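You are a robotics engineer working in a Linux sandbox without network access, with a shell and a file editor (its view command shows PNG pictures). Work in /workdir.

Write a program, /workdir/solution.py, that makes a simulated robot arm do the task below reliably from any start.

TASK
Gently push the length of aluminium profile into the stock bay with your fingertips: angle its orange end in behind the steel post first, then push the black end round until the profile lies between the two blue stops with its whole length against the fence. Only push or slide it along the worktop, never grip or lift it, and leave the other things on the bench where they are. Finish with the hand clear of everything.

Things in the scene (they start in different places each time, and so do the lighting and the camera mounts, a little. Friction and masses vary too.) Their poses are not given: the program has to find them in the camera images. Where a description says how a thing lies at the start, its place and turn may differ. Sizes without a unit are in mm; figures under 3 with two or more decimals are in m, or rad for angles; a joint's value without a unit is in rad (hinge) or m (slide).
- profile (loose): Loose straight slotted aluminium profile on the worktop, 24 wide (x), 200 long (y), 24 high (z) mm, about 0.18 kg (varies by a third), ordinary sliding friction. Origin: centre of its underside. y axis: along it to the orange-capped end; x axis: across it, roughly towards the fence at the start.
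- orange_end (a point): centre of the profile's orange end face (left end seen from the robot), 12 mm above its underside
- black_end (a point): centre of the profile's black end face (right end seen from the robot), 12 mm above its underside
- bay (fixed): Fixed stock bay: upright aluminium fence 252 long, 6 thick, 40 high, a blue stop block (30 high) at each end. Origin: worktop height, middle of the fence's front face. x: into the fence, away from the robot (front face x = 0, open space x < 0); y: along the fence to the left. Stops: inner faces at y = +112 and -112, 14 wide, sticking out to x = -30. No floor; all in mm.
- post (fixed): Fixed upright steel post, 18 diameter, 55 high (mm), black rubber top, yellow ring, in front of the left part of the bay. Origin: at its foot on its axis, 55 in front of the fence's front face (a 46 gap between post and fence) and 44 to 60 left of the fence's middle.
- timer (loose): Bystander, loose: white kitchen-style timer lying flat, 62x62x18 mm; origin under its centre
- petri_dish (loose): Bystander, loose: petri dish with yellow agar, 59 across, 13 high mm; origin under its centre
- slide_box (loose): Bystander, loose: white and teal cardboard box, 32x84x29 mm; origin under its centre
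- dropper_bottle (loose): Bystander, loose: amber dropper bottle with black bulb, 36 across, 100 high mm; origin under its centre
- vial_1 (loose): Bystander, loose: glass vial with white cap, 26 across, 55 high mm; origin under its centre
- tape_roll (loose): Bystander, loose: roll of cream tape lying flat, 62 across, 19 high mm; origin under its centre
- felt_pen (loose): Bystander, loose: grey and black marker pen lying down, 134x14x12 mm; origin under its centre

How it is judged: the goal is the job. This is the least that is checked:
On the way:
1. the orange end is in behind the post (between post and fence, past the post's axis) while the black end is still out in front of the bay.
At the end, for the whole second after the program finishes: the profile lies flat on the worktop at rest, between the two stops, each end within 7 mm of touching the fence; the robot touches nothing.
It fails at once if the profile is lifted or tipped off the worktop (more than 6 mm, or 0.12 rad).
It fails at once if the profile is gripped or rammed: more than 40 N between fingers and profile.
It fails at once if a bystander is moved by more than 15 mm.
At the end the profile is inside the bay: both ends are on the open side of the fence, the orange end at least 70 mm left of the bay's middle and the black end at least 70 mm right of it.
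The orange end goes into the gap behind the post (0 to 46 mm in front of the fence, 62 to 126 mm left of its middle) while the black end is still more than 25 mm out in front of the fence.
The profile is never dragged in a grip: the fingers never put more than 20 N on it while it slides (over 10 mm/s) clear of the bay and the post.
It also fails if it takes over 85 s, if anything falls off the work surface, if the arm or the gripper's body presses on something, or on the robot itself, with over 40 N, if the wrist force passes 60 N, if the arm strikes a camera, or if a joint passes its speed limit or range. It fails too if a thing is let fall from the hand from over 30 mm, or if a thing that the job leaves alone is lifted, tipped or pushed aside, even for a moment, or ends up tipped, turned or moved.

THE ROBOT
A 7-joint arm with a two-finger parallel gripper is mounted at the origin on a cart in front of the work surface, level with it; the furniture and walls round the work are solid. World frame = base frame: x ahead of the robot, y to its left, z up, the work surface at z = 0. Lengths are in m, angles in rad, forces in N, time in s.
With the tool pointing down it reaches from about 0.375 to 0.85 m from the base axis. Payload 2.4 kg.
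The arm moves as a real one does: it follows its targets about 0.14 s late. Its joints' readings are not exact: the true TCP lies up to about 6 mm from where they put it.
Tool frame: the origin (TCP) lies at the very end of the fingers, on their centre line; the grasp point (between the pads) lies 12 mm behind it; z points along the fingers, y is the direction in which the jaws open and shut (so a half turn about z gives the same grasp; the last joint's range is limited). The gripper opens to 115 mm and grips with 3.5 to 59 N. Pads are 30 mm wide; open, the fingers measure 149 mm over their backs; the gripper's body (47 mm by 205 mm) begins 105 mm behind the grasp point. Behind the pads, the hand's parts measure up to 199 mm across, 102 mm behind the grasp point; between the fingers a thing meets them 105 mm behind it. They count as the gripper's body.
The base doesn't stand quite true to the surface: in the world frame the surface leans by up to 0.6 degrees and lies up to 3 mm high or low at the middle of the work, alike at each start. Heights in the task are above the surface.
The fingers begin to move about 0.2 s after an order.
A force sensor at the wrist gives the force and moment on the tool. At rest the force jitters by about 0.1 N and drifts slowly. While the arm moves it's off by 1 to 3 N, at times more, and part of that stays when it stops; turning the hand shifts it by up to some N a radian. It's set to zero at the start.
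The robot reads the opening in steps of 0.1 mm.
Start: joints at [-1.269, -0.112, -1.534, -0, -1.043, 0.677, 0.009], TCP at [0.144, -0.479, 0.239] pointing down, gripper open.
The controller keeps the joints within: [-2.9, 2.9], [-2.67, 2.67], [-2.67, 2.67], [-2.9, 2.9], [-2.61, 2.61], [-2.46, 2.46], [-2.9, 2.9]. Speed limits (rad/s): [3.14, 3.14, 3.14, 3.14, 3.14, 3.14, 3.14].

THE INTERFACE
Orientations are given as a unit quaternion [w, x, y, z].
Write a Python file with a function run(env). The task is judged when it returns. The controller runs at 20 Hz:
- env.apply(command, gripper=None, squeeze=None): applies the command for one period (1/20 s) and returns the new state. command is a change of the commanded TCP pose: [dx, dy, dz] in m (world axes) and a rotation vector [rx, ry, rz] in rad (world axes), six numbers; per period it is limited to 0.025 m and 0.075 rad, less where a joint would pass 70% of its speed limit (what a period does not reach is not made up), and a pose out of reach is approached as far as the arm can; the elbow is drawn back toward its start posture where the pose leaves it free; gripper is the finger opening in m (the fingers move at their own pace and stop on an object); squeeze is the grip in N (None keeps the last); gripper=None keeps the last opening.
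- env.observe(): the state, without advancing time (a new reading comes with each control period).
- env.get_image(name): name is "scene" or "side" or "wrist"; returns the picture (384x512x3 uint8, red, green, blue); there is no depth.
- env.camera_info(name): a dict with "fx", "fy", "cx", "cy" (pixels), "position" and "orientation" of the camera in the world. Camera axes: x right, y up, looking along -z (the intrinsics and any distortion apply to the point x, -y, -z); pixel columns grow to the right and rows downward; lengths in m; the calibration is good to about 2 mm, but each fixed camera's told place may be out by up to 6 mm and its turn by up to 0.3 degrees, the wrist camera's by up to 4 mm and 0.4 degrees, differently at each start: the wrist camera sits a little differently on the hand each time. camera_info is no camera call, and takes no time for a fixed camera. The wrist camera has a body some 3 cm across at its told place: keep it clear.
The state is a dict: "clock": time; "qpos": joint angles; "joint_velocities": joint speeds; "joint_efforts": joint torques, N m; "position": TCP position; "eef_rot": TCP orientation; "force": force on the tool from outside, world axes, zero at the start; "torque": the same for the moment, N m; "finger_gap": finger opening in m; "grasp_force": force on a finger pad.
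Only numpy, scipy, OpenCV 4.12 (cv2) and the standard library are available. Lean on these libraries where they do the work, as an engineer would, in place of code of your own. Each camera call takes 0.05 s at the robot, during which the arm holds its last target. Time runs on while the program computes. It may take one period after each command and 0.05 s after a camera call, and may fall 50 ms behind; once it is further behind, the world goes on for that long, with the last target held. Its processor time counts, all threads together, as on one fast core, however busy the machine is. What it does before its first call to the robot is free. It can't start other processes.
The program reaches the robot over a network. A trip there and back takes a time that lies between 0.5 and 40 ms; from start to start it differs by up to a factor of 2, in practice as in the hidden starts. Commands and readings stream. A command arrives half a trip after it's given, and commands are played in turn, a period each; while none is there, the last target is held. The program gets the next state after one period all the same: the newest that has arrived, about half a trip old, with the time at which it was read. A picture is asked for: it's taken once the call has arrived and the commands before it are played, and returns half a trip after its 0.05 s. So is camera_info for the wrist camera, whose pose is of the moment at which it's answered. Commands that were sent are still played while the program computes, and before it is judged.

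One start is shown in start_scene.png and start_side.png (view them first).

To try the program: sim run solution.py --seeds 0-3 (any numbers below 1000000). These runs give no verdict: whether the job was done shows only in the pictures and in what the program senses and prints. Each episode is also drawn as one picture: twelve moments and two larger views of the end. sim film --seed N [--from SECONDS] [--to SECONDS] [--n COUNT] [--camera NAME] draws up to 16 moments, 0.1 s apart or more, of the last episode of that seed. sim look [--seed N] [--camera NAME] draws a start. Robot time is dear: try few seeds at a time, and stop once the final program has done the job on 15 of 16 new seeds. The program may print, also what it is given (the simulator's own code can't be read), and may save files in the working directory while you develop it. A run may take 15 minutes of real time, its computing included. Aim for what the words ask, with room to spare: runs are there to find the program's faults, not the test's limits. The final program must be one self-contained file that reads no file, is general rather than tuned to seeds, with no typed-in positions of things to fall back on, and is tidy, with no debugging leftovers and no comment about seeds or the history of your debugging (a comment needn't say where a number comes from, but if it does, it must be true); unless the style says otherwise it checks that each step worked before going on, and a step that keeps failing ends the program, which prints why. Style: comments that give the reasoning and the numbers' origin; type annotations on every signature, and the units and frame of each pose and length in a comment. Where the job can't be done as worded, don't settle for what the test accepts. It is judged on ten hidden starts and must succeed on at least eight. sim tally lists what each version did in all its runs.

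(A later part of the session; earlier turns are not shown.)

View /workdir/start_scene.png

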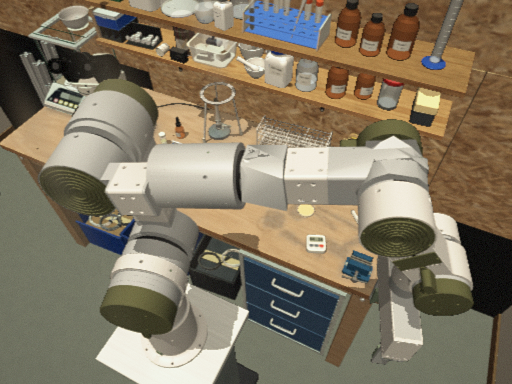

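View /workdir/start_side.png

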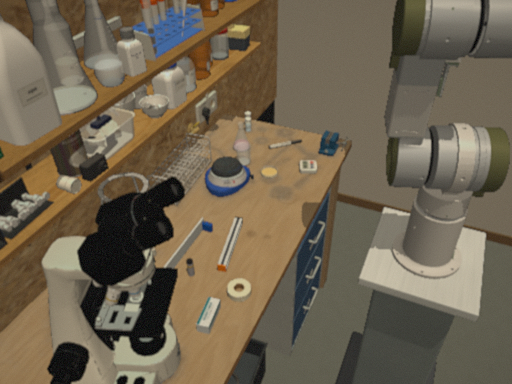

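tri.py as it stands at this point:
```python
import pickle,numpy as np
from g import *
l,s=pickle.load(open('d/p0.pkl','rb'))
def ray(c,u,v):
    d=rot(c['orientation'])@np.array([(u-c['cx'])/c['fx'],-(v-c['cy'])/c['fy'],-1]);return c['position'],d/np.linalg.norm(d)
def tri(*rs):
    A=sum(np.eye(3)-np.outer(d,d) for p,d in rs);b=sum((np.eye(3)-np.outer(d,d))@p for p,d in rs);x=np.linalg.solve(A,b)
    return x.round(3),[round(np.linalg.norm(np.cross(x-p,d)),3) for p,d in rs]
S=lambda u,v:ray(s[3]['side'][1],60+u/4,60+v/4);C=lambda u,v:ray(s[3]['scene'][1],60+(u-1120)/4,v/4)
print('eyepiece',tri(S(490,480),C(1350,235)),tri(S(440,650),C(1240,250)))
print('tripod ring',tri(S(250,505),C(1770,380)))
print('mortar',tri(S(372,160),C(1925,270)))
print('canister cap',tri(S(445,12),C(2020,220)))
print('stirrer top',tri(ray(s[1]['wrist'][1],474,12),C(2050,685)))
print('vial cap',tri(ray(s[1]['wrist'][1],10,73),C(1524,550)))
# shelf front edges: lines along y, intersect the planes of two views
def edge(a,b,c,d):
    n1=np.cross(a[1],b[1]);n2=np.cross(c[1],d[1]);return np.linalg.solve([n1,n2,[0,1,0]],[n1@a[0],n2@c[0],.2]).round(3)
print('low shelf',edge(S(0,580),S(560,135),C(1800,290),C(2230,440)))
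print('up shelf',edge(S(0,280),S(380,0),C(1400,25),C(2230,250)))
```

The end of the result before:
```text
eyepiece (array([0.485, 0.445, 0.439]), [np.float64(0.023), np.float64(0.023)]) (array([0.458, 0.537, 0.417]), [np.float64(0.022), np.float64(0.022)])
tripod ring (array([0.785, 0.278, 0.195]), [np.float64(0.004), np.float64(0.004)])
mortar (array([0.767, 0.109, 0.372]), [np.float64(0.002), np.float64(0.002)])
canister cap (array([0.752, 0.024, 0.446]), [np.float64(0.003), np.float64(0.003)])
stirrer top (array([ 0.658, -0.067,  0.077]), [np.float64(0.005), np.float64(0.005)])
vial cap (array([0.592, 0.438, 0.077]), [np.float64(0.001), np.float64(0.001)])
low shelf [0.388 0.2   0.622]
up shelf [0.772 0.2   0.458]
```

```bash
cd /workdir; cat >> tri.py <<'E'
def at(r,z): return (r[0]+r[1]*(z-r[0][2])/r[1][2]).round(3)
print('eye',tri(S(490,480),C(1240,250)))
print('black box',tri(S(135,385),C(1745,160)))
for z in (.30,.33,.36): print('low',at(C(1810,290),z),at(C(2230,440),z),at(S(0,570),z),at(S(560,135),z))
for z in (.5,.55,.6,.65): print('up',at(C(1400,25),z),at(C(2230,250),z),at(S(0,280),z),at(S(380,0),z))
F=lambda n,u,v:ray(s[1][n][1],u,v)
print('low corner',tri(F('side',260,42),F('scene',462,126)))
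print('J6 front',tri(S(720,130),C(1730,260)), 'J5',tri(S(785,0),C(1690,170)), s[3]['s']['position'])
import cv2
cv2.imwrite('m.png',np.hstack([cv2.resize(s[1][n][0],None,fx=2,fy=2,interpolation=cv2.INTER_CUBIC) for n in('side','scene')])[...,::-1])
E
python3 tri.py | tail -12
```

View /workdir/m.png

```text
up shelf [0.772 0.2   0.458]
eye (array([0.44 , 0.489, 0.462]), [np.float64(0.002), np.float64(0.002)])
black box (array([0.822, 0.327, 0.346]), [np.float64(0.036), np.float64(0.036)])
low [0.797 0.235 0.3  ] [ 0.771 -0.158  0.3  ] [0.771 0.487 0.3  ] [ 0.74  -0.094  0.3  ]
low [0.758 0.211 0.33 ] [ 0.733 -0.167  0.33 ] [0.738 0.512 0.33 ] [ 0.708 -0.042  0.33 ]
low [0.719 0.187 0.36 ] [ 0.695 -0.176  0.36 ] [0.704 0.537 0.36 ] [0.677 0.011 0.36 ]
up [0.707 0.552 0.5  ] [ 0.706 -0.149  0.5  ] [0.699 0.487 0.5  ] [0.718 0.138 0.5  ]
up [0.627 0.471 0.55 ] [ 0.627 -0.17   0.55 ] [0.626 0.548 0.55 ] [0.643 0.24  0.55 ]
up [0.548 0.39  0.6  ] [ 0.547 -0.191  0.6  ] [0.554 0.609 0.6  ] [0.568 0.341 0.6  ]
up [0.469 0.309 0.65 ] [ 0.468 -0.212  0.65 ] [0.481 0.669 0.65 ] [0.493 0.442 0.65 ]
low corner (array([ 0.727, -0.496,  0.36 ]), [np.float64(0.036), np.float64(0.036)])
J6 front (array([0.512, 0.136, 0.482]), [np.float64(0.033), np.float64(0.033)]) J5 (array([0.472, 0.13 , 0.565]), [np.float64(0.034), np.float64(0.034)]) [0.50000659 0.21798783 0.1232138 ]
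```

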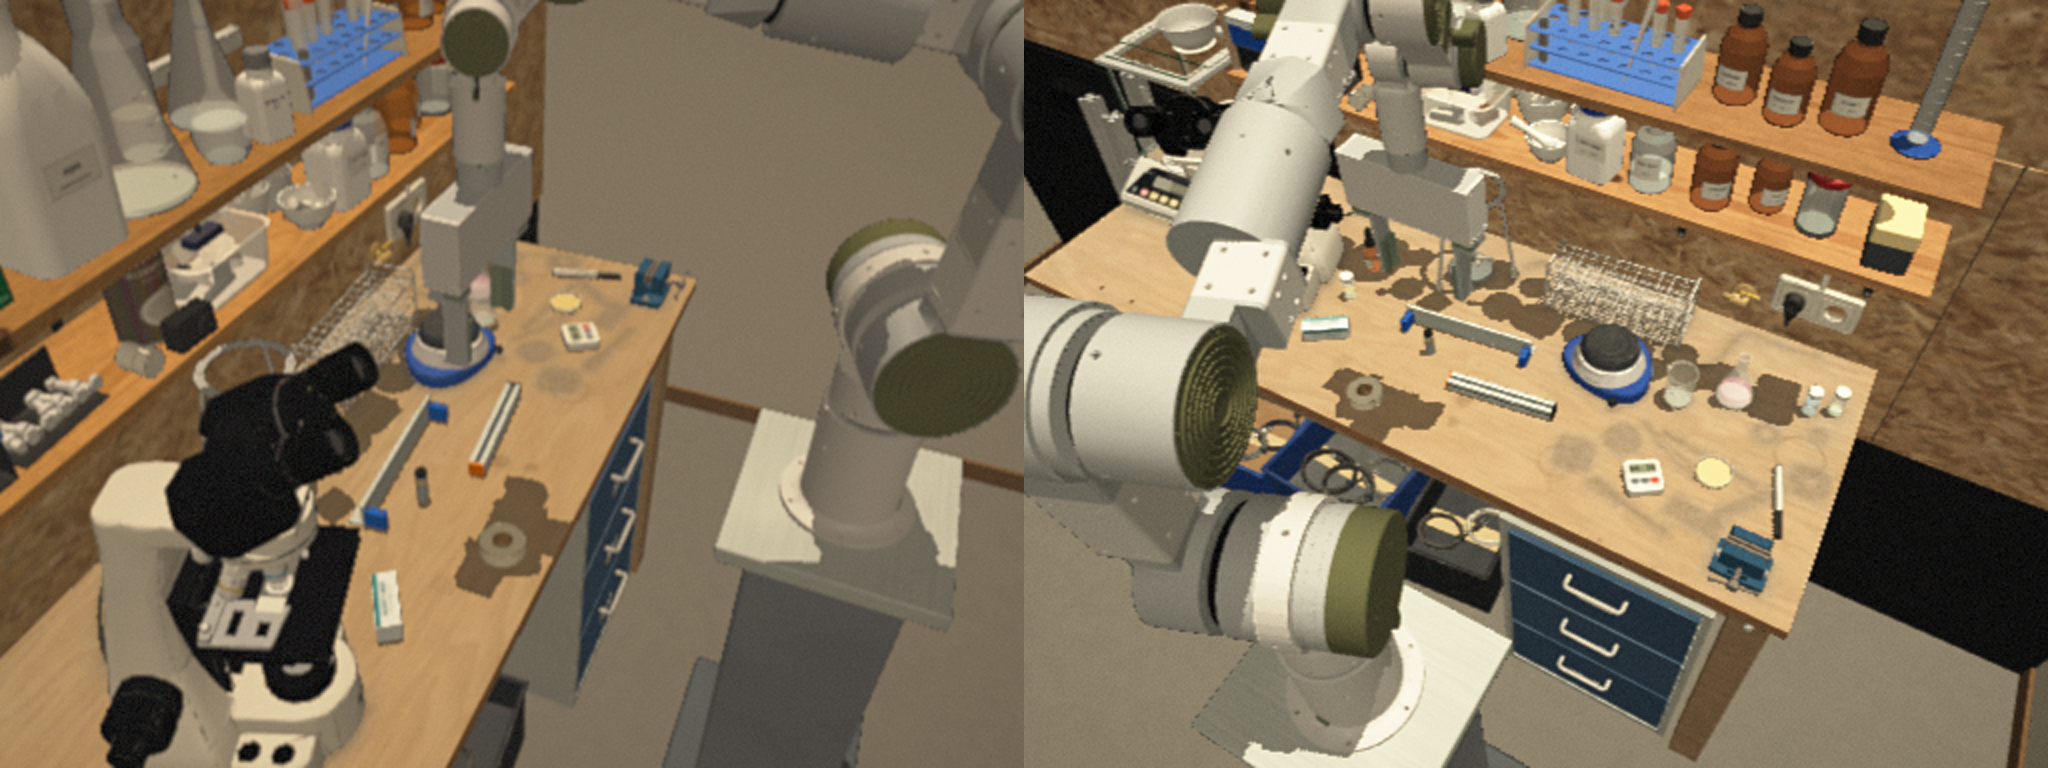

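```bash
cd /workdir; cat > solution.py <<'E'
"""Push the aluminium profile into the stock bay with the fingertips.

Three pushes, each planned from a wrist picture and checked with another:
  1. line up: two spread fingertips on the long side slide the profile on to a
     slanted lane that leads between the post and the fence;
  2. insert: the shut fingers push the black end until the orange end has gone
     in behind the post;
  3. swing: two spread fingertips bring the black end round until the wrist
     feels the fence.
Every push has a wide contact that straddles the profile's centre of friction,
so the profile follows the hand whatever its mass and friction are.

Units: m, rad, N and s. A planar pose is [x, y, yaw]. Frames:
  world    the robot's base frame, as the joints report it;
  bay      origin at the middle of the fence's front face, on the worktop,
           x into the fence, y along it to the left;
  profile  origin under its centre, y to the orange end, x towards the fence;
  hand     planar, origin at the TCP, y along the jaws, x towards the wrist
           camera (the tool's -x), which then sees what is being pushed.
"""
from __future__ import annotations

import itertools
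from dataclasses import dataclass
from typing import Any, Callable, Iterator

import cv2
import numpy as np
from scipy import ndimage
from scipy.optimize import least_squares
from scipy.spatial.transform import Rotation

Array = np.ndarray

# Sizes from the task (m). Boxes are (low corner, high corner) in the thing's frame.
HALF_WIDTH, HALF_LENGTH, PROFILE_HEIGHT = 0.012, 0.100, 0.024
PROFILE_BOX = ((-HALF_WIDTH, -HALF_LENGTH, 0.0), (HALF_WIDTH, HALF_LENGTH, PROFILE_HEIGHT))
FENCE_BOX = ((0.0, -0.126, 0.0), (0.006, 0.126, 0.040))
STOP_BOXES = (((-0.030, 0.112, 0.0), (0.0, 0.126, 0.030)),
              ((-0.030, -0.126, 0.0), (0.0, -0.112, 0.030)))
STOP_CENTRE = (-0.015, 0.119)
POST_X, POST_Y_RANGE, POST_RADIUS, POST_HEIGHT = -0.055, (0.044, 0.060), 0.009, 0.055

# Fingertip (m, hand frame). The width is the task's; the thicknesses of the whole
# tip and of its pad were measured in wrist pictures.
FINGER_HALF_WIDTH, FINGER_THICKNESS, PAD_THICKNESS = 0.015, 0.0155, 0.009
FINGER_TAPER = 0.015      # growth in thickness per unit of height, measured likewise
FULL_OPENING = 0.115

# Heights of the TCP above the worktop (m).
PUSH_HEIGHT = 0.008       # below the profile's mid height, so a push cannot tip it
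SLOW_HEIGHT = 0.040       # the descent slows before it can meet the 24 mm profile
CLEAR_HEIGHT = 0.075      # over the 55 mm post, with the camera still under the shelves
VIEW_HEIGHT = 0.150       # the picture then spans about 0.5 m at 1 mm a pixel

# Where the hand first looks from (m, world): the picture spans the bench from the
# microscope to the stirrer.
SURVEY_POINT = (0.485, 0.17, 0.28)
BAY_VIEW = (-0.125, -0.045, 0.0)      # hand pose in the bay frame: bay and lane in view
PROFILE_VIEW = (-0.060, -0.030, 0.0)  # hand pose in the profile frame: landing spots in view

PERIOD = 0.05
TRAVEL_SPEED, LANDING_SPEED, PUSH_SPEED, SEATING_SPEED = 0.16, 0.04, 0.025, 0.003  # mean m/s
TURN_SPEED = 0.45         # mean rad/s
STANDOFF = 0.006          # gap to the profile at which the fingers come down (m)
BUMP_FORCE = 8.0          # N: sliding takes about 1 N and the sensor is off by up to 3 N
SEATED_FORCE = 4.0        # N: the fence pushing back, felt at creeping speed
SEATED_GAP = 0.003        # m: widest gap to the fence that counts as touching in a picture
MIN_CLEARANCE = 0.002     # m: a plan that passes anything closer is refused
AMPLE_CLEARANCE = 0.012   # m: room beyond this earns a plan nothing
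MAX_TRIES = 3             # for each kind of push
LATEST_PUSH = 70.0        # s: a push and its check take under 15 s of the 85 s allowed


class TaskError(RuntimeError):
    """A step cannot be done, or did not work."""


# ---------------------------------------------------------------- planar geometry

def transform(pose: Array, points: Array) -> Array:
    """Carry points (..., 2 or 3; m) from the frame at `pose` into its parent frame."""
    cos, sin = np.cos(pose[2]), np.sin(pose[2])
    out = np.array(points, dtype=float)
    out[..., :2] = out[..., :2] @ np.array([[cos, sin], [-sin, cos]]) + pose[:2]
    return out


def compose(parent: Array, child: Any) -> Array:
    """Express the planar pose `child`, given in the frame at `parent`, in the parent's parent."""
    return np.array([*transform(parent, child[:2]), parent[2] + child[2]])


def invert(pose: Array) -> Array:
    """The inverse of a planar pose."""
    return compose(np.array([0.0, 0.0, -pose[2]]), (-pose[0], -pose[1], 0.0))


def box_corners(box: tuple) -> Array:
    """The eight corners (m) of a (low, high) box, in the box's frame."""
    return np.array(list(itertools.product(*zip(*box))))


def rectangle(x0: float, x1: float, y0: float, y1: float) -> Array:
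    """Points at most 5 mm apart round a rectangle (m, in the frame of its bounds)."""
    corners = np.array([(x0, y0), (x1, y0), (x1, y1), (x0, y1), (x0, y0)])
    return np.vstack([np.linspace(a, b, int(np.linalg.norm(b - a) / 0.005) + 1, endpoint=False)
                      for a, b in zip(corners, corners[1:])])


def profile_ends(profile: Array) -> Array:
    """Centres of the orange and the black end (m), in the frame `profile` is given in."""
    return transform(profile, [(0.0, HALF_LENGTH), (0.0, -HALF_LENGTH)])


def quaternion_rotation(wxyz: Array) -> Rotation:
    """The rotation of a [w, x, y, z] quaternion."""
    return Rotation.from_quat(np.roll(wxyz, -1))


def pointing_down(yaw: float) -> Rotation:
    """World orientation of the tool when it points down and the hand frame has this yaw."""
    return Rotation.from_euler("yz", [np.pi, yaw])


# ---------------------------------------------------------------- pictures

@dataclass
class View:
    """A wrist picture, with the poses (m, world) of the tool and camera that took it."""
    image: Array
    intrinsics: Array         # fx, fy, cx, cy (pixels)
    position: Array
    rotation: Rotation
    tcp: Array
    tool: Rotation
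    opening: float

    def __post_init__(self) -> None:
        red, green, blue = cv2.split(self.image.astype(np.float32) + 3.0)
        # Colour ratios are nearly the same in light and in the arm's hard shadows.
        # Warmth is counted from the wood's, as wood fills most of the upper half:
        # blue is far below zero, metal somewhat below, orange far above.
        self.warmth = (red - blue) / (red + blue)
        self.redness = (red - green) / (red + green)
        for ratio in (self.warmth, self.redness):
            ratio -= np.median(ratio[:len(ratio) // 2])
        self.brightness = np.log(red + green + blue)

    def remounted(self, mount: Array) -> tuple[Array, Rotation]:
        """Camera pose (world) after a shift (m) and a turn about z (rad), in tool axes."""
        turn = Rotation.from_rotvec(self.tool.apply([0.0, 0.0, mount[3]]))
        return self.position + self.tool.apply(mount[:3]), turn * self.rotation

    def project(self, points: Array, camera: tuple[Array, Rotation] | None = None) -> Array:
        """Pixels (column, row) of world points (..., 3; m)."""
        position, rotation = camera or (self.position, self.rotation)
        local = (points - position) @ rotation.as_matrix()
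        return local[..., :2] / local[..., 2:] * self.intrinsics[:2] * (-1, 1) + self.intrinsics[2:]

    def sample(self, layer: Array, points: Array) -> Array:
        """Values of a picture layer at world points (..., 3; m); zero outside the picture."""
        return sample_pixels(layer, self.project(points))

    def blobs(self, mask: Array, height: float, areas: tuple[float, float]) -> list[Array]:
        """World xy (m) of the mask's patches, taken to lie at world z `height`, whose
        area (m^2) is within `areas`."""
        _, _, stats, centres = cv2.connectedComponentsWithStats(mask.astype(np.uint8))
        found = []
        for pixels, centre in zip(stats[1:, cv2.CC_STAT_AREA], centres[1:]):
            slope = (centre - self.intrinsics[2:]) / self.intrinsics[:2]
            ray = self.rotation.apply([slope[0], -slope[1], -1.0])
            depth = (height - self.position[2]) / ray[2]
            if areas[0] < pixels * (depth / self.intrinsics[0]) ** 2 < areas[1]:
                found.append((self.position + depth * ray)[:2])
        return found


def sample_pixels(layer: Array, pixels: Array) -> Array:
    """Bilinear values of a layer at (..., 2) pixels (column, row); zero outside it."""
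    return ndimage.map_coordinates(layer, [pixels[..., 1], pixels[..., 0]], order=1)


def on_worktop(pose: Array, level: float, points: Array) -> Array:
    """World points (m) of points on a thing at planar world `pose`, worktop at z = `level`."""
    return transform(pose, points) + (0.0, 0.0, level)


# A model edge: its two ends (m, the thing's frame), wound clockwise in the picture,
# and +1 or -1 as the warmth rises or falls from the thing to its background.
Edge = tuple[Array, Array, int]
Projector = Callable[[Array, View, Array], Array]


def silhouette(box: tuple, project: Callable[[Array], Array]) -> list[tuple[Array, Array]]:
    """The edges of a box (m, its own frame) that form its outline in a picture."""
    corners = box_corners(box)
    hull = corners[cv2.convexHull(project(corners).astype(np.float32), returnPoints=False).ravel()]
    return list(zip(hull, np.roll(hull, -1, axis=0)))


def match_edge(view: View, pixels: Array, sign: int, reach: int) -> tuple[Array, Array, Array]:
    """Search up to `reach` pixels across a row of model pixels for a step in warmth.

    Returns which of them found one, where (pixels), and the edge's normal.
    """
    along = pixels[-1] - pixels[0]
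    normal = np.array([along[1], -along[0]]) / np.linalg.norm(along)
    offsets = np.arange(-reach - 1.0, reach + 1.01, 0.25)
    probes = pixels[:, None] + offsets[:, None] * normal
    inside = np.all((probes > 0) & (probes < np.array(view.warmth.shape[::-1]) - 1), axis=(1, 2))
    values = sign * sample_pixels(view.warmth, probes)
    steps = values[:, 8:] - values[:, :-8]      # rise over two pixels
    # Metal is about 0.16 cooler than wood; the wood's grain varies by about 0.02.
    found = inside & (steps.max(axis=1) > 0.06)
    near_peak = np.abs(np.arange(steps.shape[1]) - steps.argmax(axis=1)[:, None]) <= 6
    weights = (np.clip(steps, 1e-6, None) ** 2 * near_peak)[found]
    shifts = weights @ offsets[4:-4] / weights.sum(axis=1)
    return found, pixels[found] + shifts[:, None] * normal, normal


def fit_edges(name: str, views: list[View], edges: Callable[[Array, View], list[Edge]],
              project: Projector, guess: Array, reaches: tuple[int, ...]) -> Array:
    """Refine parameters (m and rad) until the model's edges lie on the pictures' edges.

    Each round searches fewer pixels (`reaches`). Raises if too little of the model fits.
    """
    params = np.array(guess, dtype=float)
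    for reach in reaches:
        matches, sought = [], 0
        for view in views:
            rows = []
            for start, end, sign in edges(params, view):
                length = np.linalg.norm(np.diff(project(params, view, np.array([start, end])), axis=0))
                # The ends are left out, as the real corners are rounded.
                points = start + np.linspace(0.15, 0.85, int(np.clip(length / 2, 2, 30)))[:, None] * (end - start)
                found, pixels, normal = match_edge(view, project(params, view, points), sign, reach)
                rows.append(np.hstack([points[found], pixels, np.tile(normal, (len(pixels), 1))]))
                sought += len(points)
            matches.append(np.vstack(rows))

        def misfit(trial: Array) -> Array:
            """Pixel distances to the matched edges, then a faint pull towards the guess."""
            return np.concatenate([np.sum((project(trial, view, rows[:, :3]) - rows[:, 3:5]) * rows[:, 5:], axis=1)
                                   for view, rows in zip(views, matches)] + [20.0 * (trial - guess)])

        result = least_squares(misfit, params, loss="cauchy", f_scale=reach / 4, x_scale=1e-3, max_nfev=12)
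        params = result.x
    share = np.sum(np.abs(result.fun[:-len(params)]) < 1.0) / sought
    if share < 0.3:
        raise TaskError(f"only {share:.0%} of the outline of the {name} fits the pictures")
    return params


def calibrate_mount(views: list[View]) -> Array:
    """The camera's error on the hand, from the fingertips: shift (m) and turn (rad), tool axes."""
    def edges(_mount: Array, view: View) -> list[Edge]:
        """The tip and the outer edge of each finger's grey back plate (m, tool frame)."""
        found = []
        for side in (1, -1):
            inner, outer = view.opening / 2 + PAD_THICKNESS, view.opening / 2 + FINGER_THICKNESS
            path = np.array([(-FINGER_HALF_WIDTH, side * (outer + 0.03 * FINGER_TAPER), -0.03),
                             (-FINGER_HALF_WIDTH, side * outer, 0.0),
                             (-FINGER_HALF_WIDTH, side * inner, 0.0)])[::side]
            found += [(path[0], path[1], 1), (path[1], path[2], 1)]
        return found

    def project(mount: Array, view: View, points: Array) -> Array:
        """Pixels of tool-frame points (m) under a trial mount."""
        return view.project(view.tcp + view.tool.apply(points), view.remounted(mount))

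    return fit_edges("fingertips", views, edges, project, np.zeros(4), (12, 8, 4, 2))


def spot_bay(view: View) -> Array:
    """Rough world pose of the bay: two blue blocks the stops' distance apart, with a fence."""
    blue = cv2.morphologyEx((view.warmth < -0.45).astype(np.uint8), cv2.MORPH_CLOSE, np.ones((3, 3)))
    fence_top = np.linspace((0.003, -0.1, 0.04), (0.003, 0.1, 0.04), 30)
    best, best_error = None, 0.015
    for left, right in itertools.permutations(view.blobs(blue, 0.022, (2e-4, 16e-4)), 2):
        span = left - right
        pose = compose(np.array([*(left + right) / 2, np.arctan2(-span[0], span[1])]), (-STOP_CENTRE[0], 0.0, 0.0))
        error = abs(np.linalg.norm(span) - 2 * STOP_CENTRE[1])
        metal = max(np.mean(view.sample(view.warmth, transform(pose, fence_top + (shift, 0, 0))) < -0.07)
                    for shift in (-0.004, 0.0, 0.004))
        if span[1] > 0 and metal > 0.6 and error < best_error:
            best, best_error = pose, error
    if best is None:
        raise TaskError("the bay's blue stops are not in the picture")
    return best


def fit_bay(views: list[View], guess: Array) -> tuple[Array, float]:
    """World pose of the bay, and the worktop's world z (m), which its known length gives."""
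    def project(params: Array, view: View, points: Array) -> Array:
        """Pixels of bay-frame points (m) for a trial [x, y, yaw, worktop z]."""
        return view.project(on_worktop(params[:3], params[3], points))

    def edges(params: Array, view: View) -> list[Edge]:
        """The outline that is seen against wood: all but the backs of stops and fence."""
        return [(a, b, 1) for box in (FENCE_BOX, *STOP_BOXES)
                for a, b in silhouette(box, lambda points: project(params, view, points))
                if a[0] + b[0] < 0 or (box is FENCE_BOX and a[0] == b[0] == 0 and a[1] != b[1])]

    params = fit_edges("bay", views, edges, project, np.append(guess, 0.0), (7, 4, 2))
    return params[:3], float(params[3])


def find_post(view: View, bay: Array, level: float) -> Array:
    """The post's axis (m, bay frame): the darkest disc at its top's height, near its stated range."""
    spots = np.stack(np.meshgrid(POST_X + np.arange(-0.004, 0.0041, 0.0005),
                                 np.arange(POST_Y_RANGE[0] - 0.005, POST_Y_RANGE[1] + 0.005, 0.0005),
                                 [POST_HEIGHT]), axis=-1).reshape(-1, 1, 3)
    angles = np.linspace(0.0, 2 * np.pi, 24, endpoint=False)
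    circle = np.column_stack([np.cos(angles), np.sin(angles), np.zeros(24)])
    inner, outer = (view.sample(view.brightness, on_worktop(bay, level, spots + radius * circle)).mean(axis=1)
                    for radius in (POST_RADIUS - 0.0012, POST_RADIUS + 0.0012))
    if np.max(outer - inner) < 0.2:
        raise TaskError("the post's black top is not in the picture")
    return spots[np.argmax(outer - inner), 0, :2]


def spot_profile(view: View, level: float) -> Array:
    """Rough world pose of the profile: an orange patch from which a metal bar runs to the right."""
    bar = np.stack(np.meshgrid((-0.008, 0.0, 0.008), np.linspace(-0.19, -0.01, 25), [PROFILE_HEIGHT]), axis=-1)
    orange = (view.warmth > 0.15) & (view.redness > 0.1)
    best, best_score = None, 0.6
    for cap in view.blobs(orange, level + PROFILE_HEIGHT, (2e-5, 5e-4)):
        yaws = np.radians(np.arange(-45.0, 45.5, 1.0))
        scores = np.array([np.mean(view.sample(view.warmth, on_worktop(np.array([*cap, yaw]), level, bar)) < -0.07)
                           for yaw in yaws])
        if scores.max() > best_score:
            # Metal beside the bar (the fence) flattens the peak; the edge fit settles it.
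            yaw = np.median(yaws[scores > scores.max() - 0.03])
            best, best_score = compose(np.array([*cap, yaw]), (0.0, -HALF_LENGTH, 0.0)), scores.max()
    if best is None:
        raise TaskError("the profile is not in the picture")
    return best


def find_profile(view: View, level: float) -> Array:
    """World pose of the profile, from its long sides and its orange end."""
    def project(pose: Array, view: View, points: Array) -> Array:
        """Pixels of profile-frame points (m) for a trial world pose."""
        return view.project(on_worktop(pose, level, points))

    def edges(pose: Array, view: View) -> list[Edge]:
        """The black cap is left out: it is too dark to have a colour."""
        outline = silhouette(PROFILE_BOX, lambda points: project(pose, view, points))
        return ([(a, b, 1) for a, b in outline if a[1] != b[1]]
                + [(a, b, -1) for a, b in outline if a[1] == b[1] > 0 and a[0] != b[0]])

    return fit_edges("profile", [view], edges, project, spot_profile(view, level), (10, 5, 2))


def bare_worktop(view: View) -> Array:
    """Mask of the pixels that show bare wood.

    Stains differ from the wood as much as some things do, but they fade into it. So
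    the picture is cut along sharp changes of colour, and each piece is judged whole.
    """
    slope = np.hypot(*(ndimage.gaussian_gradient_magnitude(ratio, 1.3) for ratio in (view.warmth, view.redness)))
    pieces, count = ndimage.label(slope < 0.012)
    labels = np.arange(count + 1)
    off_colour = np.hypot(*(ndimage.mean(ratio, pieces, labels) for ratio in (view.warmth, view.redness)))
    wood = (off_colour < 0.05) & (labels > 0)
    # The cuts are about two pixels too wide on each side.
    return ndimage.binary_dilation(wood[pieces], iterations=2)


# ---------------------------------------------------------------- the bench

class Bench:
    """The bay, the post and the room left by everything else, on a 1 mm grid (bay frame)."""

    CELL = 0.001
    LOW, HIGH = np.array([-0.26, -0.34]), np.array([0.02, 0.16])

    def __init__(self, views: list[View], bay: Array, level: float, post: Array, profile: Array) -> None:
        """`bay`: world pose; `level`: worktop's world z; `post`, `profile`: in the bay frame."""
        self.bay, self.level, self.post = bay, level, post
        cells = np.stack(np.meshgrid(*map(np.arange, self.LOW, self.HIGH, [self.CELL] * 2), indexing="ij"), axis=-1)
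        post_box = ((*(post - POST_RADIUS), 0.0), (*(post + POST_RADIUS), POST_HEIGHT))
        known = [box_corners(box) for box in (FENCE_BOX, *STOP_BOXES, post_box)]
        known.append(transform(profile, box_corners(PROFILE_BOX)))

        # A cell is empty at some height if any view sees wood, or a known thing, through it.
        heights = (0.004, 0.016)
        empty = np.zeros((len(heights), *cells.shape[:2]), dtype=bool)
        for view in views:
            explained = np.zeros(view.warmth.shape, dtype=np.uint8)
            for corners in known:
                pixels = view.project(on_worktop(bay, level, corners)).round().astype(np.int32)
                cv2.fillConvexPoly(explained, cv2.convexHull(pixels), 1)
            clear = (bare_worktop(view) | ndimage.binary_dilation(explained, iterations=4)).astype(np.float32)
            for layer, height in zip(empty, heights):
                points = np.dstack([cells, np.full(cells.shape[:2], height)])
                layer |= view.sample(clear, on_worktop(bay, level, points)) > 0.5
        # Specks under 4 mm are noise: the thinnest bystander is 14 mm wide.
        self.clutter = ndimage.binary_opening(~empty.all(axis=0), np.ones((4, 4)))

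        stops = np.zeros_like(self.clutter)
        for low, high in STOP_BOXES:
            stops |= np.all((cells >= low[:2]) & (cells <= high[:2]), axis=-1)
        to_post = np.linalg.norm(cells - post, axis=-1) - POST_RADIUS
        to_stops = ndimage.distance_transform_edt(~stops, sampling=self.CELL)
        # Bystanders must not be brushed and their outlines are rough: 3 mm more for them.
        to_clutter = ndimage.distance_transform_edt(~self.clutter, sampling=self.CELL) - 0.003
        self.room = np.minimum.reduce([to_post, to_stops, to_clutter])

    def clearance(self, outline: Array, poses: Array) -> float:
        """Least distance (m) from an outline, swept over poses in the bay frame, to all but the fence."""
        x, y = outline.T
        cos, sin = np.cos(poses[:, 2:]), np.sin(poses[:, 2:])
        rows = (poses[:, :1] + cos * x - sin * y - self.LOW[0]) / self.CELL
        columns = (poses[:, 1:2] + sin * x + cos * y - self.LOW[1]) / self.CELL
        return float(ndimage.map_coordinates(self.room, [rows, columns], order=0).min())


# ---------------------------------------------------------------- planning

PROFILE_OUTLINE = rectangle(-HALF_WIDTH, HALF_WIDTH, -HALF_LENGTH, HALF_LENGTH)


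@dataclass
class Push:
    """The profile is carried from pose `start` to pose `goal` (bay frame)."""
    start: Array
    goal: Array
    contact: Array            # hand pose in the profile frame while they touch
    backwards: Array          # unit step away from the contact, as a hand-frame pose
    opening: float            # finger gap (m)

    def hand(self, profile: Array, gap: float = 0.0) -> Array:
        """Hand pose (bay frame) that is `gap` (m) short of touching a profile at this pose."""
        return compose(profile, self.contact + gap * self.backwards)

    def profile_clearance(self, bench: Bench) -> float:
        """Least room (m) round the profile on its way."""
        return bench.clearance(PROFILE_OUTLINE, np.linspace(self.start, self.goal, 10)[1:])

    def finger_clearance(self, bench: Bench) -> float:
        """Least room (m) round the fingers, from where they come down to where they stop."""
        finger = rectangle(-FINGER_HALF_WIDTH, FINGER_HALF_WIDTH, self.opening / 2, self.opening / 2 + FINGER_THICKNESS)
        poses = np.linspace(self.hand(self.start, STANDOFF), self.hand(self.goal), 10)
        return bench.clearance(np.vstack([finger, -finger]), poses)

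    def clearance(self, bench: Bench) -> float:
        """Least room (m) round the profile and the fingers."""
        return min(self.profile_clearance(bench), self.finger_clearance(bench))


def side_pushes(start: Array, goal: Array) -> Iterator[Push]:
    """Two-finger pushes on the long side, the best straddle of the centre first."""
    for left, right in ((0.065, -0.065), (0.045, -0.075), (0.030, -0.080), (0.020, -0.080), (0.015, -0.060)):
        # `left` and `right` are the fingers' outer edges (m, along the profile).
        contact = np.array([-HALF_WIDTH - FINGER_HALF_WIDTH, (left + right) / 2, 0.0])
        yield Push(start, goal, contact, np.array([-1.0, 0.0, 0.0]), left - right - 2 * FINGER_THICKNESS)


def best_side_push(bench: Bench, start: Array, goal: Array) -> Push:
    """The first side push (poses in the bay frame) with ample room, or else the roomiest."""
    return max(side_pushes(start, goal), key=lambda push: min(push.finger_clearance(bench), AMPLE_CLEARANCE))


def end_push(start: Array, goal: Array) -> Push:
    """A push on the black end with the flat back of the shut fingers (poses in the bay frame)."""
    # The finger is 6 mm wider than the end; most of that is kept away from the right stop.
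    contact = np.array([-0.002, -HALF_LENGTH - FINGER_THICKNESS, 0.0])
    return Push(start, goal, contact, np.array([0.0, -1.0, 0.0]), 0.0)


def inserted_pose(slant: float, gap: float) -> Array:
    """Profile pose (bay frame) at `slant` to the fence, its leading corner `gap` (m) from it.

    That corner stops at y = 98 mm, which leaves each end about 10 mm from its stop in the swing.
    """
    return compose(np.array([-gap, 0.098, -slant]), (-HALF_WIDTH, -HALF_LENGTH, 0.0))


def plan_line_up(bench: Bench, profile: Array) -> Push:
    """The side push from `profile` (bay frame) on to the lane that leaves the most room."""
    options = []
    for slant, gap, skew in itertools.product(np.radians([9, 10, 11, 12, 13, 14, 15]), (0.002, 0.004),
                                              np.radians([0, 8, -8, 16, -16])):
        inserted = inserted_pose(slant, gap)
        # Travel square to the profile, or skewed by less than the fingers' friction angle.
        heading = (profile[2] - slant) / 2 + skew
        along, across = np.array([np.sin(slant), np.cos(slant)]), np.array([np.cos(heading), np.sin(heading)])
        travel, _ = np.linalg.solve(np.column_stack([across, along]), inserted[:2] - profile[:2])
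        lined_up = np.array([*(profile[:2] + travel * across), -slant])
        lane_room = min(end_push(lined_up, inserted).clearance(bench),
                        next(side_pushes(profile, lined_up)).profile_clearance(bench))
        # Nearness to the fence costs a little, as does skew (1 mm of room for 8 degrees).
        options.append((lane_room + 0.8 * gap - 0.007 * abs(skew), lane_room, lined_up))
    _, room, lined_up = max(options, key=lambda option: option[0])
    push = best_side_push(bench, profile, lined_up)
    if min(room, push.finger_clearance(bench)) < MIN_CLEARANCE:
        raise TaskError("something stands in the way to the bay, and it may not be moved")
    return push


def plan_insertion(bench: Bench, profile: Array) -> Push | None:
    """The end push from `profile` (bay frame) to behind the post, if it is lined up for one."""
    options = []
    for turn, gap in itertools.product(np.radians([0, -1, 1]), (0.001, 0.003, 0.005)):
        push = end_push(profile, inserted_pose(-profile[2] + turn, gap))
        drift, advance, _ = compose(invert(profile), push.goal)
        # A 24 mm wide contact 100 mm behind the centre can steer by 7 degrees; use half.
        if advance > 0 and abs(drift) < 0.002 + 0.06 * advance:
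            room = push.clearance(bench)
            if room >= MIN_CLEARANCE:
                options.append((room + 0.8 * gap - 0.5 * abs(drift) - 0.1 * abs(turn), push))
    return max(options, key=lambda option: option[0])[1] if options else None


def plan_swing(bench: Bench, profile: Array) -> Push:
    """The side push that turns `profile` (bay frame) about its orange end to 2 mm from the fence."""
    corner = transform(profile, (HALF_WIDTH, HALF_LENGTH))
    push = best_side_push(bench, profile, np.array([-HALF_WIDTH - 0.002, corner[1] - HALF_LENGTH, 0.0]))
    if push.finger_clearance(bench) < MIN_CLEARANCE:
        raise TaskError("there is no room for the fingers in front of the bay")
    return push


def is_inserted(profile: Array) -> bool:
    """Whether the orange end is behind the post, far enough for the black end to clear its stop."""
    corner = transform(profile, (HALF_WIDTH, HALF_LENGTH))
    # At y = 88 mm the black end would just touch the stop; 4 mm are added.
    return bool(corner[0] > -0.022 and corner[1] > 0.092)


def is_seated(profile: Array) -> bool:
    """Whether a profile at this pose (bay frame) lies against the fence between the stops."""
    ends = profile_ends(profile)
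    return bool(np.all(np.abs(ends[:, 0] + HALF_WIDTH) < SEATED_GAP) and abs(profile[1]) < 0.014)


# ---------------------------------------------------------------- the arm

class Arm:
    """Smooth, force-guarded moves with the tool pointing down; all poses in the world."""

    def __init__(self, env: Any) -> None:
        self.env = env
        self.state = env.observe()
        self.opening = FULL_OPENING
        self.mount = np.zeros(4)
        self.adopt_pose()

    def adopt_pose(self) -> None:
        """Take the measured pose as the commanded one, which it equals once the arm is at rest."""
        self.target = np.array(self.state["position"])
        self.attitude = quaternion_rotation(self.state["eef_rot"])

    def step(self, target: Array, attitude: Rotation) -> None:
        """Command this TCP position (m) and orientation for one period."""
        command = np.concatenate([target - self.target, (attitude * self.attitude.inv()).as_rotvec()])
        self.state = self.env.apply(command, gripper=self.opening)
        self.target, self.attitude = target, attitude

    def hold(self, seconds: float) -> Array:
        """Stand still; returns the mean force (N, world) of the last 0.15 s."""
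        forces = []
        for _ in range(round(seconds / PERIOD)):
            self.step(self.target, self.attitude)
            forces.append(self.state["force"])
        return np.mean(forces[-3:], axis=0)

    def move(self, pose: Array, z: float, speed: float, stop: Callable[[Array], bool] | None = None) -> bool:
        """Go straight to a planar hand pose at height z (m); False if `stop(force)` cut it short."""
        start, attitude = self.target, self.attitude
        shift = np.array([*pose[:2], z]) - start
        turn = (pointing_down(pose[2]) * attitude.inv()).as_rotvec()
        seconds = max(np.linalg.norm(shift) / speed, np.linalg.norm(turn) / TURN_SPEED, 0.3)
        # The speed ramps up and down over a third of the move, or 0.4 s if that is less.
        count = int(np.ceil(seconds / PERIOD))
        ticks = np.arange(1, count + 1)
        pace = np.minimum(np.minimum(ticks, ticks[::-1]), min(count / 3, 0.4 / PERIOD))
        force = np.array(self.state["force"])
        for share in np.cumsum(pace) / pace.sum():
            self.step(start + share * shift, Rotation.from_rotvec(share * turn) * attitude)
            force = (force + self.state["force"]) / 2
            if stop is not None and stop(force):
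                return False
        return True

    def swing_to(self, point: Array) -> None:
        """Swing round the base to a point (m, world), as a straight line would pass too near it."""
        radii = np.hypot(*self.target[:2]), np.hypot(*point[:2])
        bearings = np.arctan2(self.target[1], self.target[0]), np.arctan2(point[1], point[0])
        start, end = np.column_stack([radii, bearings, (self.target[2], point[2])])
        attitude = self.attitude
        turn = (pointing_down(0.0) * attitude.inv()).as_rotvec()
        count = int(max(abs(end[1] - start[1]) / TURN_SPEED, 1.0) / PERIOD)
        for share in (1 - np.cos(np.linspace(0.0, np.pi, count))) / 2:
            radius, bearing, z = start + share * (end - start)
            self.step(np.array([radius * np.cos(bearing), radius * np.sin(bearing), z]),
                      Rotation.from_rotvec(share * turn) * attitude)
        self.hold(0.6)
        self.adopt_pose()

    def await_fingers(self) -> None:
        """Wait until the fingers have reached the ordered opening."""
        for _ in range(60):
            if abs(self.state["finger_gap"] - self.opening) < 0.0015:
                return
            self.hold(PERIOD)
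        raise TaskError("the fingers did not reach their opening")

    def look(self) -> View:
        """Come to rest (the arm lags by 0.14 s) and take a wrist picture."""
        self.hold(0.45)
        image, info = self.env.get_image("wrist"), self.env.camera_info("wrist")
        view = View(image, np.array([info[key] for key in ("fx", "fy", "cx", "cy")]),
                    np.array(info["position"]), quaternion_rotation(info["orientation"]),
                    np.array(self.state["position"]), quaternion_rotation(self.state["eef_rot"]),
                    self.state["finger_gap"])
        view.position, view.rotation = view.remounted(self.mount)
        return view

    def look_from(self, pose: Array, z: float) -> View:
        """Take a wrist picture with the hand at a planar world pose and height z (m)."""
        self.move(pose, z, TRAVEL_SPEED)
        return self.look()


# ---------------------------------------------------------------- the job

def survey(arm: Arm) -> tuple[Bench, Array]:
    """Measure the bench from three views; returns it and the profile's pose (bay frame)."""
    arm.swing_to(np.array(SURVEY_POINT))
    overview = arm.look()
    rough_bay, rough_profile = spot_bay(overview), spot_profile(overview, 0.0)
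    bay_view = arm.look_from(compose(rough_bay, BAY_VIEW), VIEW_HEIGHT)
    profile_view = arm.look_from(compose(rough_profile, PROFILE_VIEW), VIEW_HEIGHT)

    views = [overview, bay_view, profile_view]
    arm.mount = calibrate_mount(views)
    for view in views:
        view.position, view.rotation = view.remounted(arm.mount)
    bay, level = fit_bay([bay_view], spot_bay(bay_view))
    profile = compose(invert(bay), find_profile(profile_view, level))
    return Bench(views, bay, level, find_post(bay_view, bay, level), profile), profile


def perform(arm: Arm, bench: Bench, push: Push, seat: bool) -> None:
    """Come down beside the profile, push it (with `seat`, until the fence is felt) and rise again."""
    def hand(profile: Array, gap: float = 0.0) -> Array:
        """World pose of the hand, `gap` (m) short of a profile at this pose (bay frame)."""
        return compose(bench.bay, push.hand(profile, gap))

    def bumped(force: Array) -> bool:
        """Whether the force (N, world) is more than sliding the profile can explain."""
        return bool(np.linalg.norm(force - rest_force) > BUMP_FORCE)

    def fence_felt(force: Array) -> bool:
        """Whether the force (N, world) pushes the hand back out of the bay."""
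        return bool((rest_force - force)[:2] @ (np.cos(bench.bay[2]), np.sin(bench.bay[2])) > SEATED_FORCE)

    low, landing = bench.level + PUSH_HEIGHT, hand(push.start, STANDOFF)
    arm.opening = push.opening
    arm.move(landing, bench.level + CLEAR_HEIGHT, TRAVEL_SPEED)
    arm.await_fingers()
    arm.move(landing, bench.level + SLOW_HEIGHT, TRAVEL_SPEED / 2)
    rest_force = arm.hold(0.35)
    if arm.move(landing, low, LANDING_SPEED, bumped):
        arm.move(hand(push.start), low, PUSH_SPEED / 2, bumped)
        arrived = arm.move(hand(push.goal), low, PUSH_SPEED, bumped)
        if arrived and seat:
            arrived = not arm.move(hand(push.goal, -0.007), low, SEATING_SPEED, fence_felt)
        elif arrived:
            arm.hold(0.2)
        if not arrived:
            print("  the wrist force was not as planned")
        # Step off the profile first, so that rising cannot lift it.
        here = np.array([*arm.target[:2], arm.attitude.as_euler("xyz")[2] + np.pi])
        arm.move(compose(here, STANDOFF * push.backwards), low, PUSH_SPEED)
    else:
        print("  the fingers met something on the way down")
    here = np.array([*arm.target[:2], arm.attitude.as_euler("xyz")[2] + np.pi])
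    arm.move(here, bench.level + CLEAR_HEIGHT, TRAVEL_SPEED / 2)


def describe(profile: Array) -> str:
    """The places of the profile's ends, for the log."""
    orange, black = profile_ends(profile) * 1000
    return (f"orange end at ({orange[0]:.1f}, {orange[1]:.1f}), "
            f"black end at ({black[0]:.1f}, {black[1]:.1f}) mm in the bay frame")


def stow_profile(arm: Arm) -> None:
    """Choose each push from where the profile is seen to lie, until it is seated."""
    bench, profile = survey(arm)
    print(f"start: {describe(profile)}")
    tries = {"line up": 0, "insert": 0, "swing": 0}
    while not is_seated(profile):
        if is_inserted(profile):
            name, push = "swing", plan_swing(bench, profile)
        elif (push := plan_insertion(bench, profile)) is not None:
            name = "insert"
        else:
            name, push = "line up", plan_line_up(bench, profile)
        tries[name] += 1
        if tries[name] > MAX_TRIES:
            raise TaskError(f"'{name}' has not worked in {MAX_TRIES} tries")
        if arm.state["clock"] > LATEST_PUSH:
            raise TaskError(f"no time is left for '{name}'")
        perform(arm, bench, push, seat=name == "swing")
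        # Always the bay's own viewpoint, so that camera errors cancel between bay and profile.
        view = arm.look_from(compose(bench.bay, BAY_VIEW), bench.level + VIEW_HEIGHT)
        profile = compose(invert(bench.bay), find_profile(view, bench.level))
        print(f"{name}: {describe(profile)}")


def run(env: Any) -> None:
    """Do the job; on failure say why, with the hand left raised."""
    try:
        stow_profile(Arm(env))
        print("done: the profile lies against the fence between the stops")
    except TaskError as error:
        print(f"gave up: {error}")
E
cat > off.py <<'E'
import pickle,sys,time,cv2,numpy as np
from solution import *
import solution as S
def mk(d):
    im,i=d['wrist'];s=d['s']
    return View(im,np.array([i[k] for k in('fx','fy','cx','cy')]),i['position'],quaternion_rotation(i['orientation']),s['position'],quaternion_rotation(s['eef_rot']),s['finger_gap'])
np.set_printoptions(precision=4,suppress=True)
rows=[]
for k in range(3):
    l,s=pickle.load(open(f'd/p{k}.pkl','rb')); V=[mk(d) for d in s[1:]]
    t=time.time();m=calibrate_mount(V);print('mount',m,time.time()-t,[calibrate_mount([v]) for v in V[:1]])
    for v in V: v.position,v.rotation=v.remounted(m)
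    for v in V:
        try:
            b,lv=fit_bay([v],spot_bay(v));print(' bay',spot_bay(v),b,round(lv,4),find_post(v,b,lv),end=' ');bb=b,lv,find_post(v,b,lv)
            p=compose(invert(b),find_profile(v,lv));print(p);pp=p
        except TaskError as e: print(e)
    t=time.time();B=Bench(V,*bb,pp);print(time.time()-t)
    t=time.time()
    try: P=plan_line_up(B,pp);print(P,P.clearance(B),time.time()-t);Q=plan_insertion(B,P.goal);print(Q,Q.clearance(B));W=plan_swing(B,Q.goal);print(W,W.clearance(B))
    except TaskError as e: print(e)
    rows.append(np.hstack([bare_worktop(V[0])*255,bare_worktop(V[1])*255,cv2.resize(np.clip(B.room[::-1,::-1]*8000+30,0,255)*~B.clutter[::-1,::-1],(686,384))]))
cv2.imwrite('m.png',np.vstack(rows).astype('u1'))
E
python3 off.py
```

View /workdir/m.png

```text
mount [-0.0017 -0.003  -0.0007  0.0024] 0.05451369285583496 [array([-0.0017, -0.0028, -0.0007,  0.0015])]
 bay [0.6073 0.1906 0.1107] [0.6073 0.1919 0.1078] -0.0029 [-0.0555  0.0505] [-0.1123 -0.1138  0.0173]
 bay [0.6082 0.1896 0.1103] [0.6079 0.191  0.1079] -0.0034 [-0.0555  0.0505] [-0.1125 -0.1149  0.0171]
 bay [0.6086 0.1891 0.1097] [0.6081 0.1911 0.1082] -0.0029 [-0.055   0.0505] [-0.2905 -0.051  -0.1087]
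0.2968719005584717
something stands in the way to the bay, and it may not be moved
mount [-0.0022  0.0004  0.      0.0068] 0.061550140380859375 [array([-0.0021,  0.0001,  0.0009,  0.0086])]
 bay [ 0.5708  0.2257 -0.1178] [ 0.5708  0.2265 -0.1192] -0.0011 [-0.055   0.0575] [-0.112  -0.0816 -0.1967]
 bay [ 0.5712  0.2253 -0.1193] [ 0.5711  0.2257 -0.1198] -0.0028 [-0.055   0.0575] [-0.1124 -0.0824 -0.1984]
 bay [ 0.5715  0.2255 -0.1193] [ 0.5715  0.2257 -0.1193] -0.0022 [-0.0545  0.0575] [-0.1127 -0.0824 -0.1973]
0.24166083335876465
Push(start=array([-0.1127, -0.0824, -0.1973]), goal=array([-0.0501, -0.0942, -0.1745]), contact=array([-0.027,  0.   ,  0.   ]), backwards=array([-1.,  0.,  0.]), opening=0.099) 0.011 0.02800774574279785
Push(start=array([-0.0501, -0.0942, -0.1745]), goal=array([-0.0342,  0.0016, -0.1745]), contact=array([-0.002 , -0.1155,  0.    ]), backwards=array([ 0., -1.,  0.]), opening=0.0) 0.00867766952966383
Push(start=array([-0.0342,  0.0016, -0.1745]), goal=array([-0.014, -0.002,  0.   ]), contact=array([-0.027, -0.03 ,  0.   ]), backwards=array([-1.,  0.,  0.]), opening=0.069) 0.00982817038376286
mount [ 0.0011  0.0002 -0.0003 -0.0011] 0.0626835823059082 [array([ 0.0012,  0.0003, -0.0001, -0.0013])]
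 bay [ 0.5807  0.3126 -0.0941] [ 0.5811  0.3153 -0.0951] -0.0031 [-0.055   0.0585] [-0.1026 -0.0909  0.0688]
 bay [ 0.5815  0.3121 -0.0943] [ 0.5814  0.3142 -0.0959] -0.0021 [-0.055   0.0585] [-0.1025 -0.0908  0.0685]
 bay [ 0.5814  0.311  -0.0965] [ 0.5816  0.3149 -0.0982] 0.0031 [-0.054  0.055] [-0.1008 -0.0932  0.0659]
0.31651735305786133
something stands in the way to the bay, and it may not be moved
```

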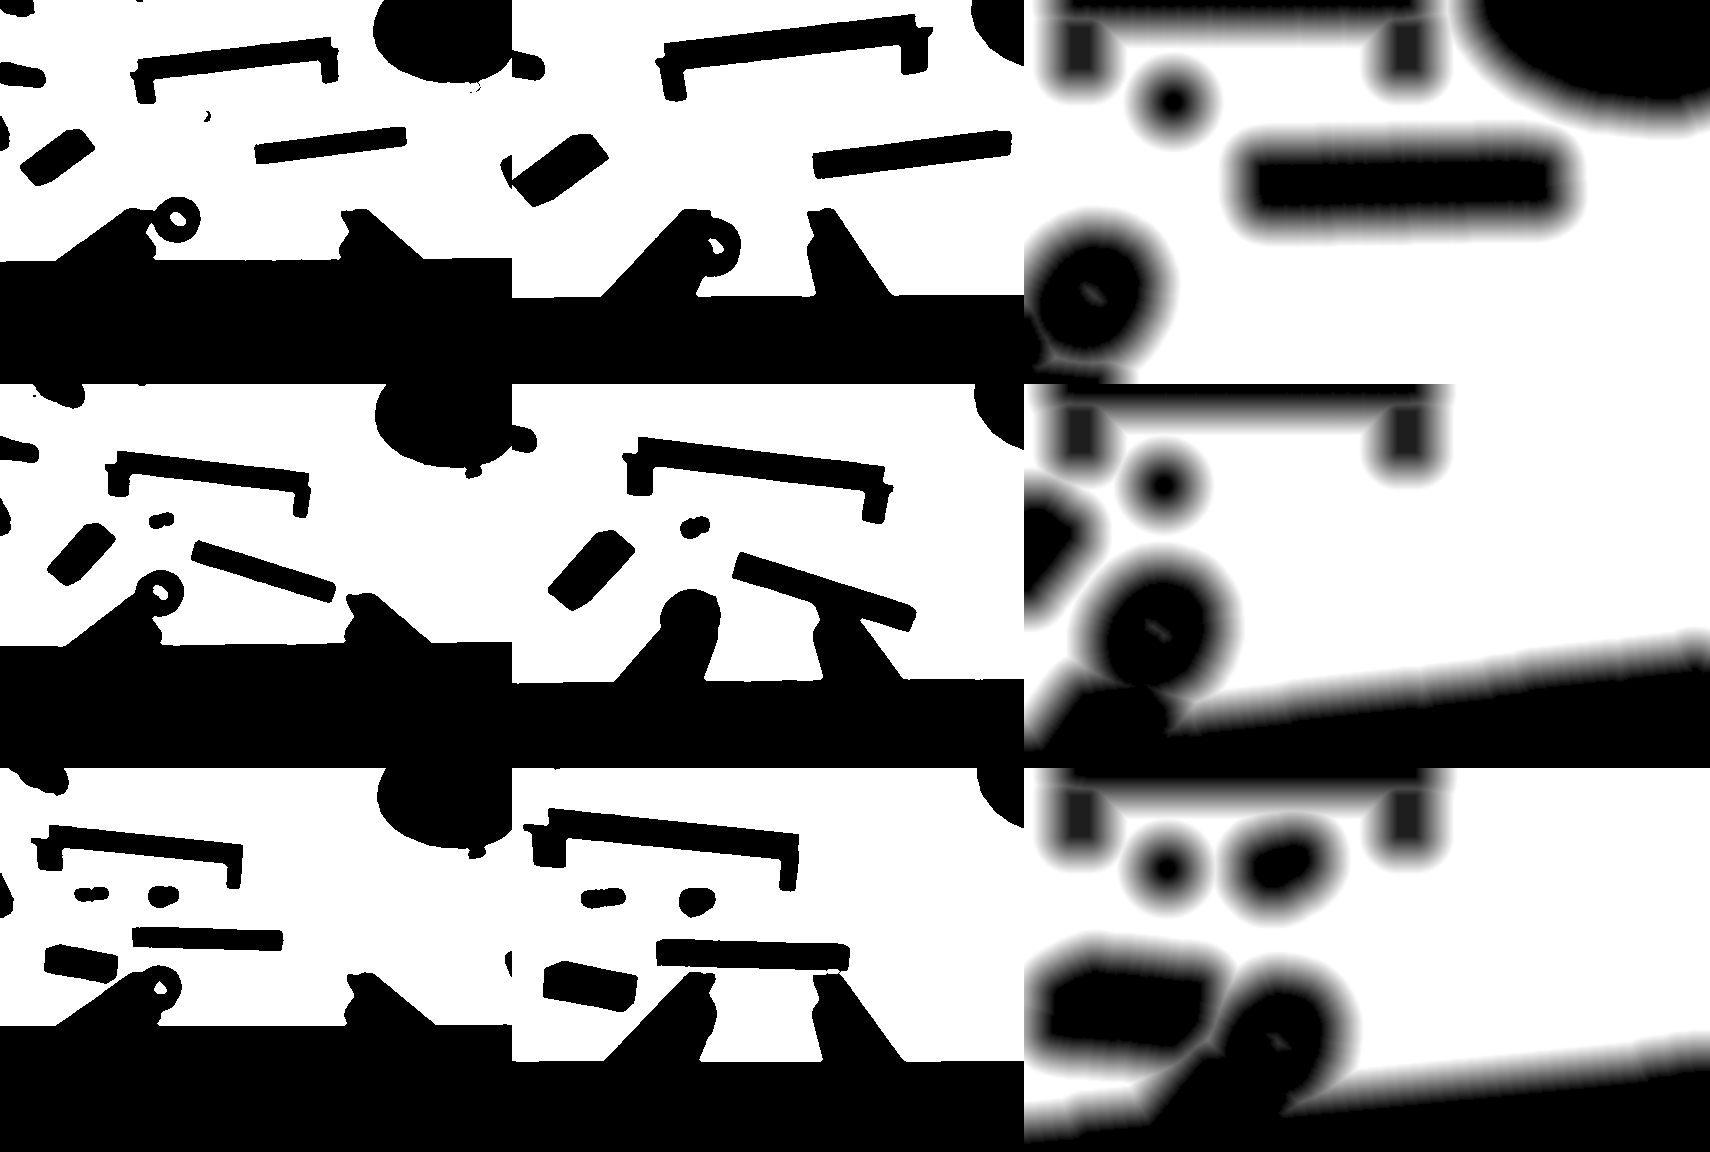

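```bash
cd /workdir; python3 - <<'E'
s=open('solution.py').read()
s=s.replace('''    orange = (view.warmth > 0.15) & (view.redness > 0.1)
''','''    orange = (view.warmth > 0.15) & (view.redness > 0.1)
    orange[HAND_ROW:] = False
''')
s=s.replace('''FULL_OPENING = 0.115
''','''FULL_OPENING = 0.115
HAND_ROW = 300            # wrist picture rows below this show the gripper and its orange trim
''')
s=s.replace('''    # The cuts are about two pixels too wide on each side.
    return ndimage.binary_dilation(wood[pieces], iterations=2)''','''    # Black things take the light's colour, but are darker than wood in shadow (0.4 of lit wood).
    black = view.brightness < np.percentile(view.brightness[:HAND_ROW], 75) + np.log(0.25)
    # The cuts are about two pixels too wide on each side.
    return ndimage.binary_dilation(wood[pieces], iterations=2) & ~black''')
s=s.replace('''        # Specks under 4 mm''','''        empty |= (cells[..., 0] > 0) & (np.abs(cells[..., 1]) < 0.135)    # the fence's own foot
        # Specks under 4 mm''')
open('solution.py','w').write(s)
E
cat > rec.py <<'E'

import pickle as _pk, os as _os, time as _t
_run=run
class _Rec:
    def __init__(s,env): s.env=env; s.log=[]; s.shots=[]
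    def observe(s): s.s=s.env.observe(); return s.s
    def apply(s,c,**k): s.s=s.env.apply(c,**k); s.log.append((c,s.s)); return s.s
    def get_image(s,n): s.im=s.env.get_image(n); return s.im
    def camera_info(s,n):
        i=s.env.camera_info(n); s.shots.append({'wrist':(s.im,i),'s':s.s}); return i
_perform=perform
_P=[]
def perform(arm,bench,push,seat):
    t=arm.state['clock']
    print(f"   t={t:.1f} room {push.profile_clearance(bench)*1e3:.1f}/{push.finger_clearance(bench)*1e3:.1f} open {push.opening:.3f} goal {describe(push.goal)}")
    _P.append((arm,bench,push,t)); _perform(arm,bench,push,seat)
def run(env):
    r=_Rec(env)
    try:
        _run(r)
        if _P:
            arm,b,_,_=_P[0]; print('bay',b.bay.round(4),'level',round(b.level,4),'post',b.post,'mount',arm.mount.round(4),'t',r.s['clock'])
            if TOUCH:
                p=compose(b.bay,(-0.09,-0.05,0)); arm.move(p,b.level+.012,.1); f0=arm.hold(.5)
                arm.move(p,b.level-.008,.004,lambda f:f[2]-f0[2]>2.5); print('touch z - level',arm.state['position'][2]-b.level); arm.move(p,.1,.1)
    finally:
        _pk.dump((r.log,r.shots,[(vars(p),t,b.bay) for a,b,p,t in _P]),open(f"d/r{int(_t.time()*1000)%10**9}.pkl","wb"))
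E
mk(){ cat solution.py rec.py > dev.py; echo "TOUCH=$1" >> dev.py; }; mk 1; sim run dev.py --seeds 0-1
```

```text
seed 0: ran (39.88 s, 0.23 s of it while the program computed)
  peaks (forces smoothed over 0.04 s; joint_speed as a share of its limit): {'wrist_N': 6.99, 'joint_speed': 0.23}
  printed:
    start: orange end at (-91.7, 15.9), black end at (-131.0, -180.2) mm in the bay frame
       t=7.1 room 11.0/35.1 open 0.099 goal orange end at (-32.6, 4.8), black end at (-67.3, -192.2) mm in the bay frame
    line up: orange end at (-33.0, 3.8), black end at (-68.3, -193.1) mm in the bay frame
       t=15.1 room 9.5/11.4 open 0.000 goal orange end at (-16.8, 100.1), black end at (-52.1, -96.7) mm in the bay frame
    insert: orange end at (-15.5, 103.1), black end at (-51.4, -93.7) mm in the bay frame
       t=25.1 room 7.0/18.4 open 0.069 goal orange end at (-14.0, 100.9), black end at (-14.0, -99.1) mm in the bay frame
    swing: orange end at (-12.4, 103.1), black end at (-12.1, -96.9) mm in the bay frame
    done: the profile lies against the fence between the stops
    bay [ 0.5718  0.2256 -0.1209] level -0.0024 post [-0.0555  0.057 ] mount [-0.0023  0.0004 -0.      0.0066] t 32.925
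    touch z - level 0.003102310106424975
seed 1: ran (40.68 s, 0.19 s of it while the program computed)
  peaks (forces smoothed over 0.04 s; joint_speed as a share of its limit): {'wrist_N': 6.81, 'joint_speed': 0.23}
  printed:
    start: orange end at (-113.1, -12.3), black end at (-109.5, -212.3) mm in the bay frame
       t=7.3 room 11.0/54.2 open 0.099 goal orange end at (-36.7, -18.3), black end at (-71.4, -215.3) mm in the bay frame
    line up: orange end at (-37.8, -20.1), black end at (-72.3, -217.1) mm in the bay frame
       t=15.1 room 7.9/10.2 open 0.000 goal orange end at (-16.8, 100.1), black end at (-51.3, -96.9) mm in the bay frame
    insert: orange end at (-16.8, 103.2), black end at (-50.9, -93.9) mm in the bay frame
       t=26.2 room 7.0/16.3 open 0.044 goal orange end at (-14.0, 101.2), black end at (-14.0, -98.8) mm in the bay frame
    swing: orange end at (-12.4, 103.2), black end at (-11.9, -96.8) mm in the bay frame
    done: the profile lies against the fence between the stops
    bay [0.6078 0.1922 0.107 ] level -0.0027 post [-0.0555  0.0495] mount [-0.0017 -0.0031 -0.0005  0.0023] t 33.7667
    touch z - level 0.003205612237453575
seed 0 drawn, picture: /workdir/pics/film_6_0.png
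seed 1 drawn, picture: /workdir/pics/film_6_1.png
2 run
```

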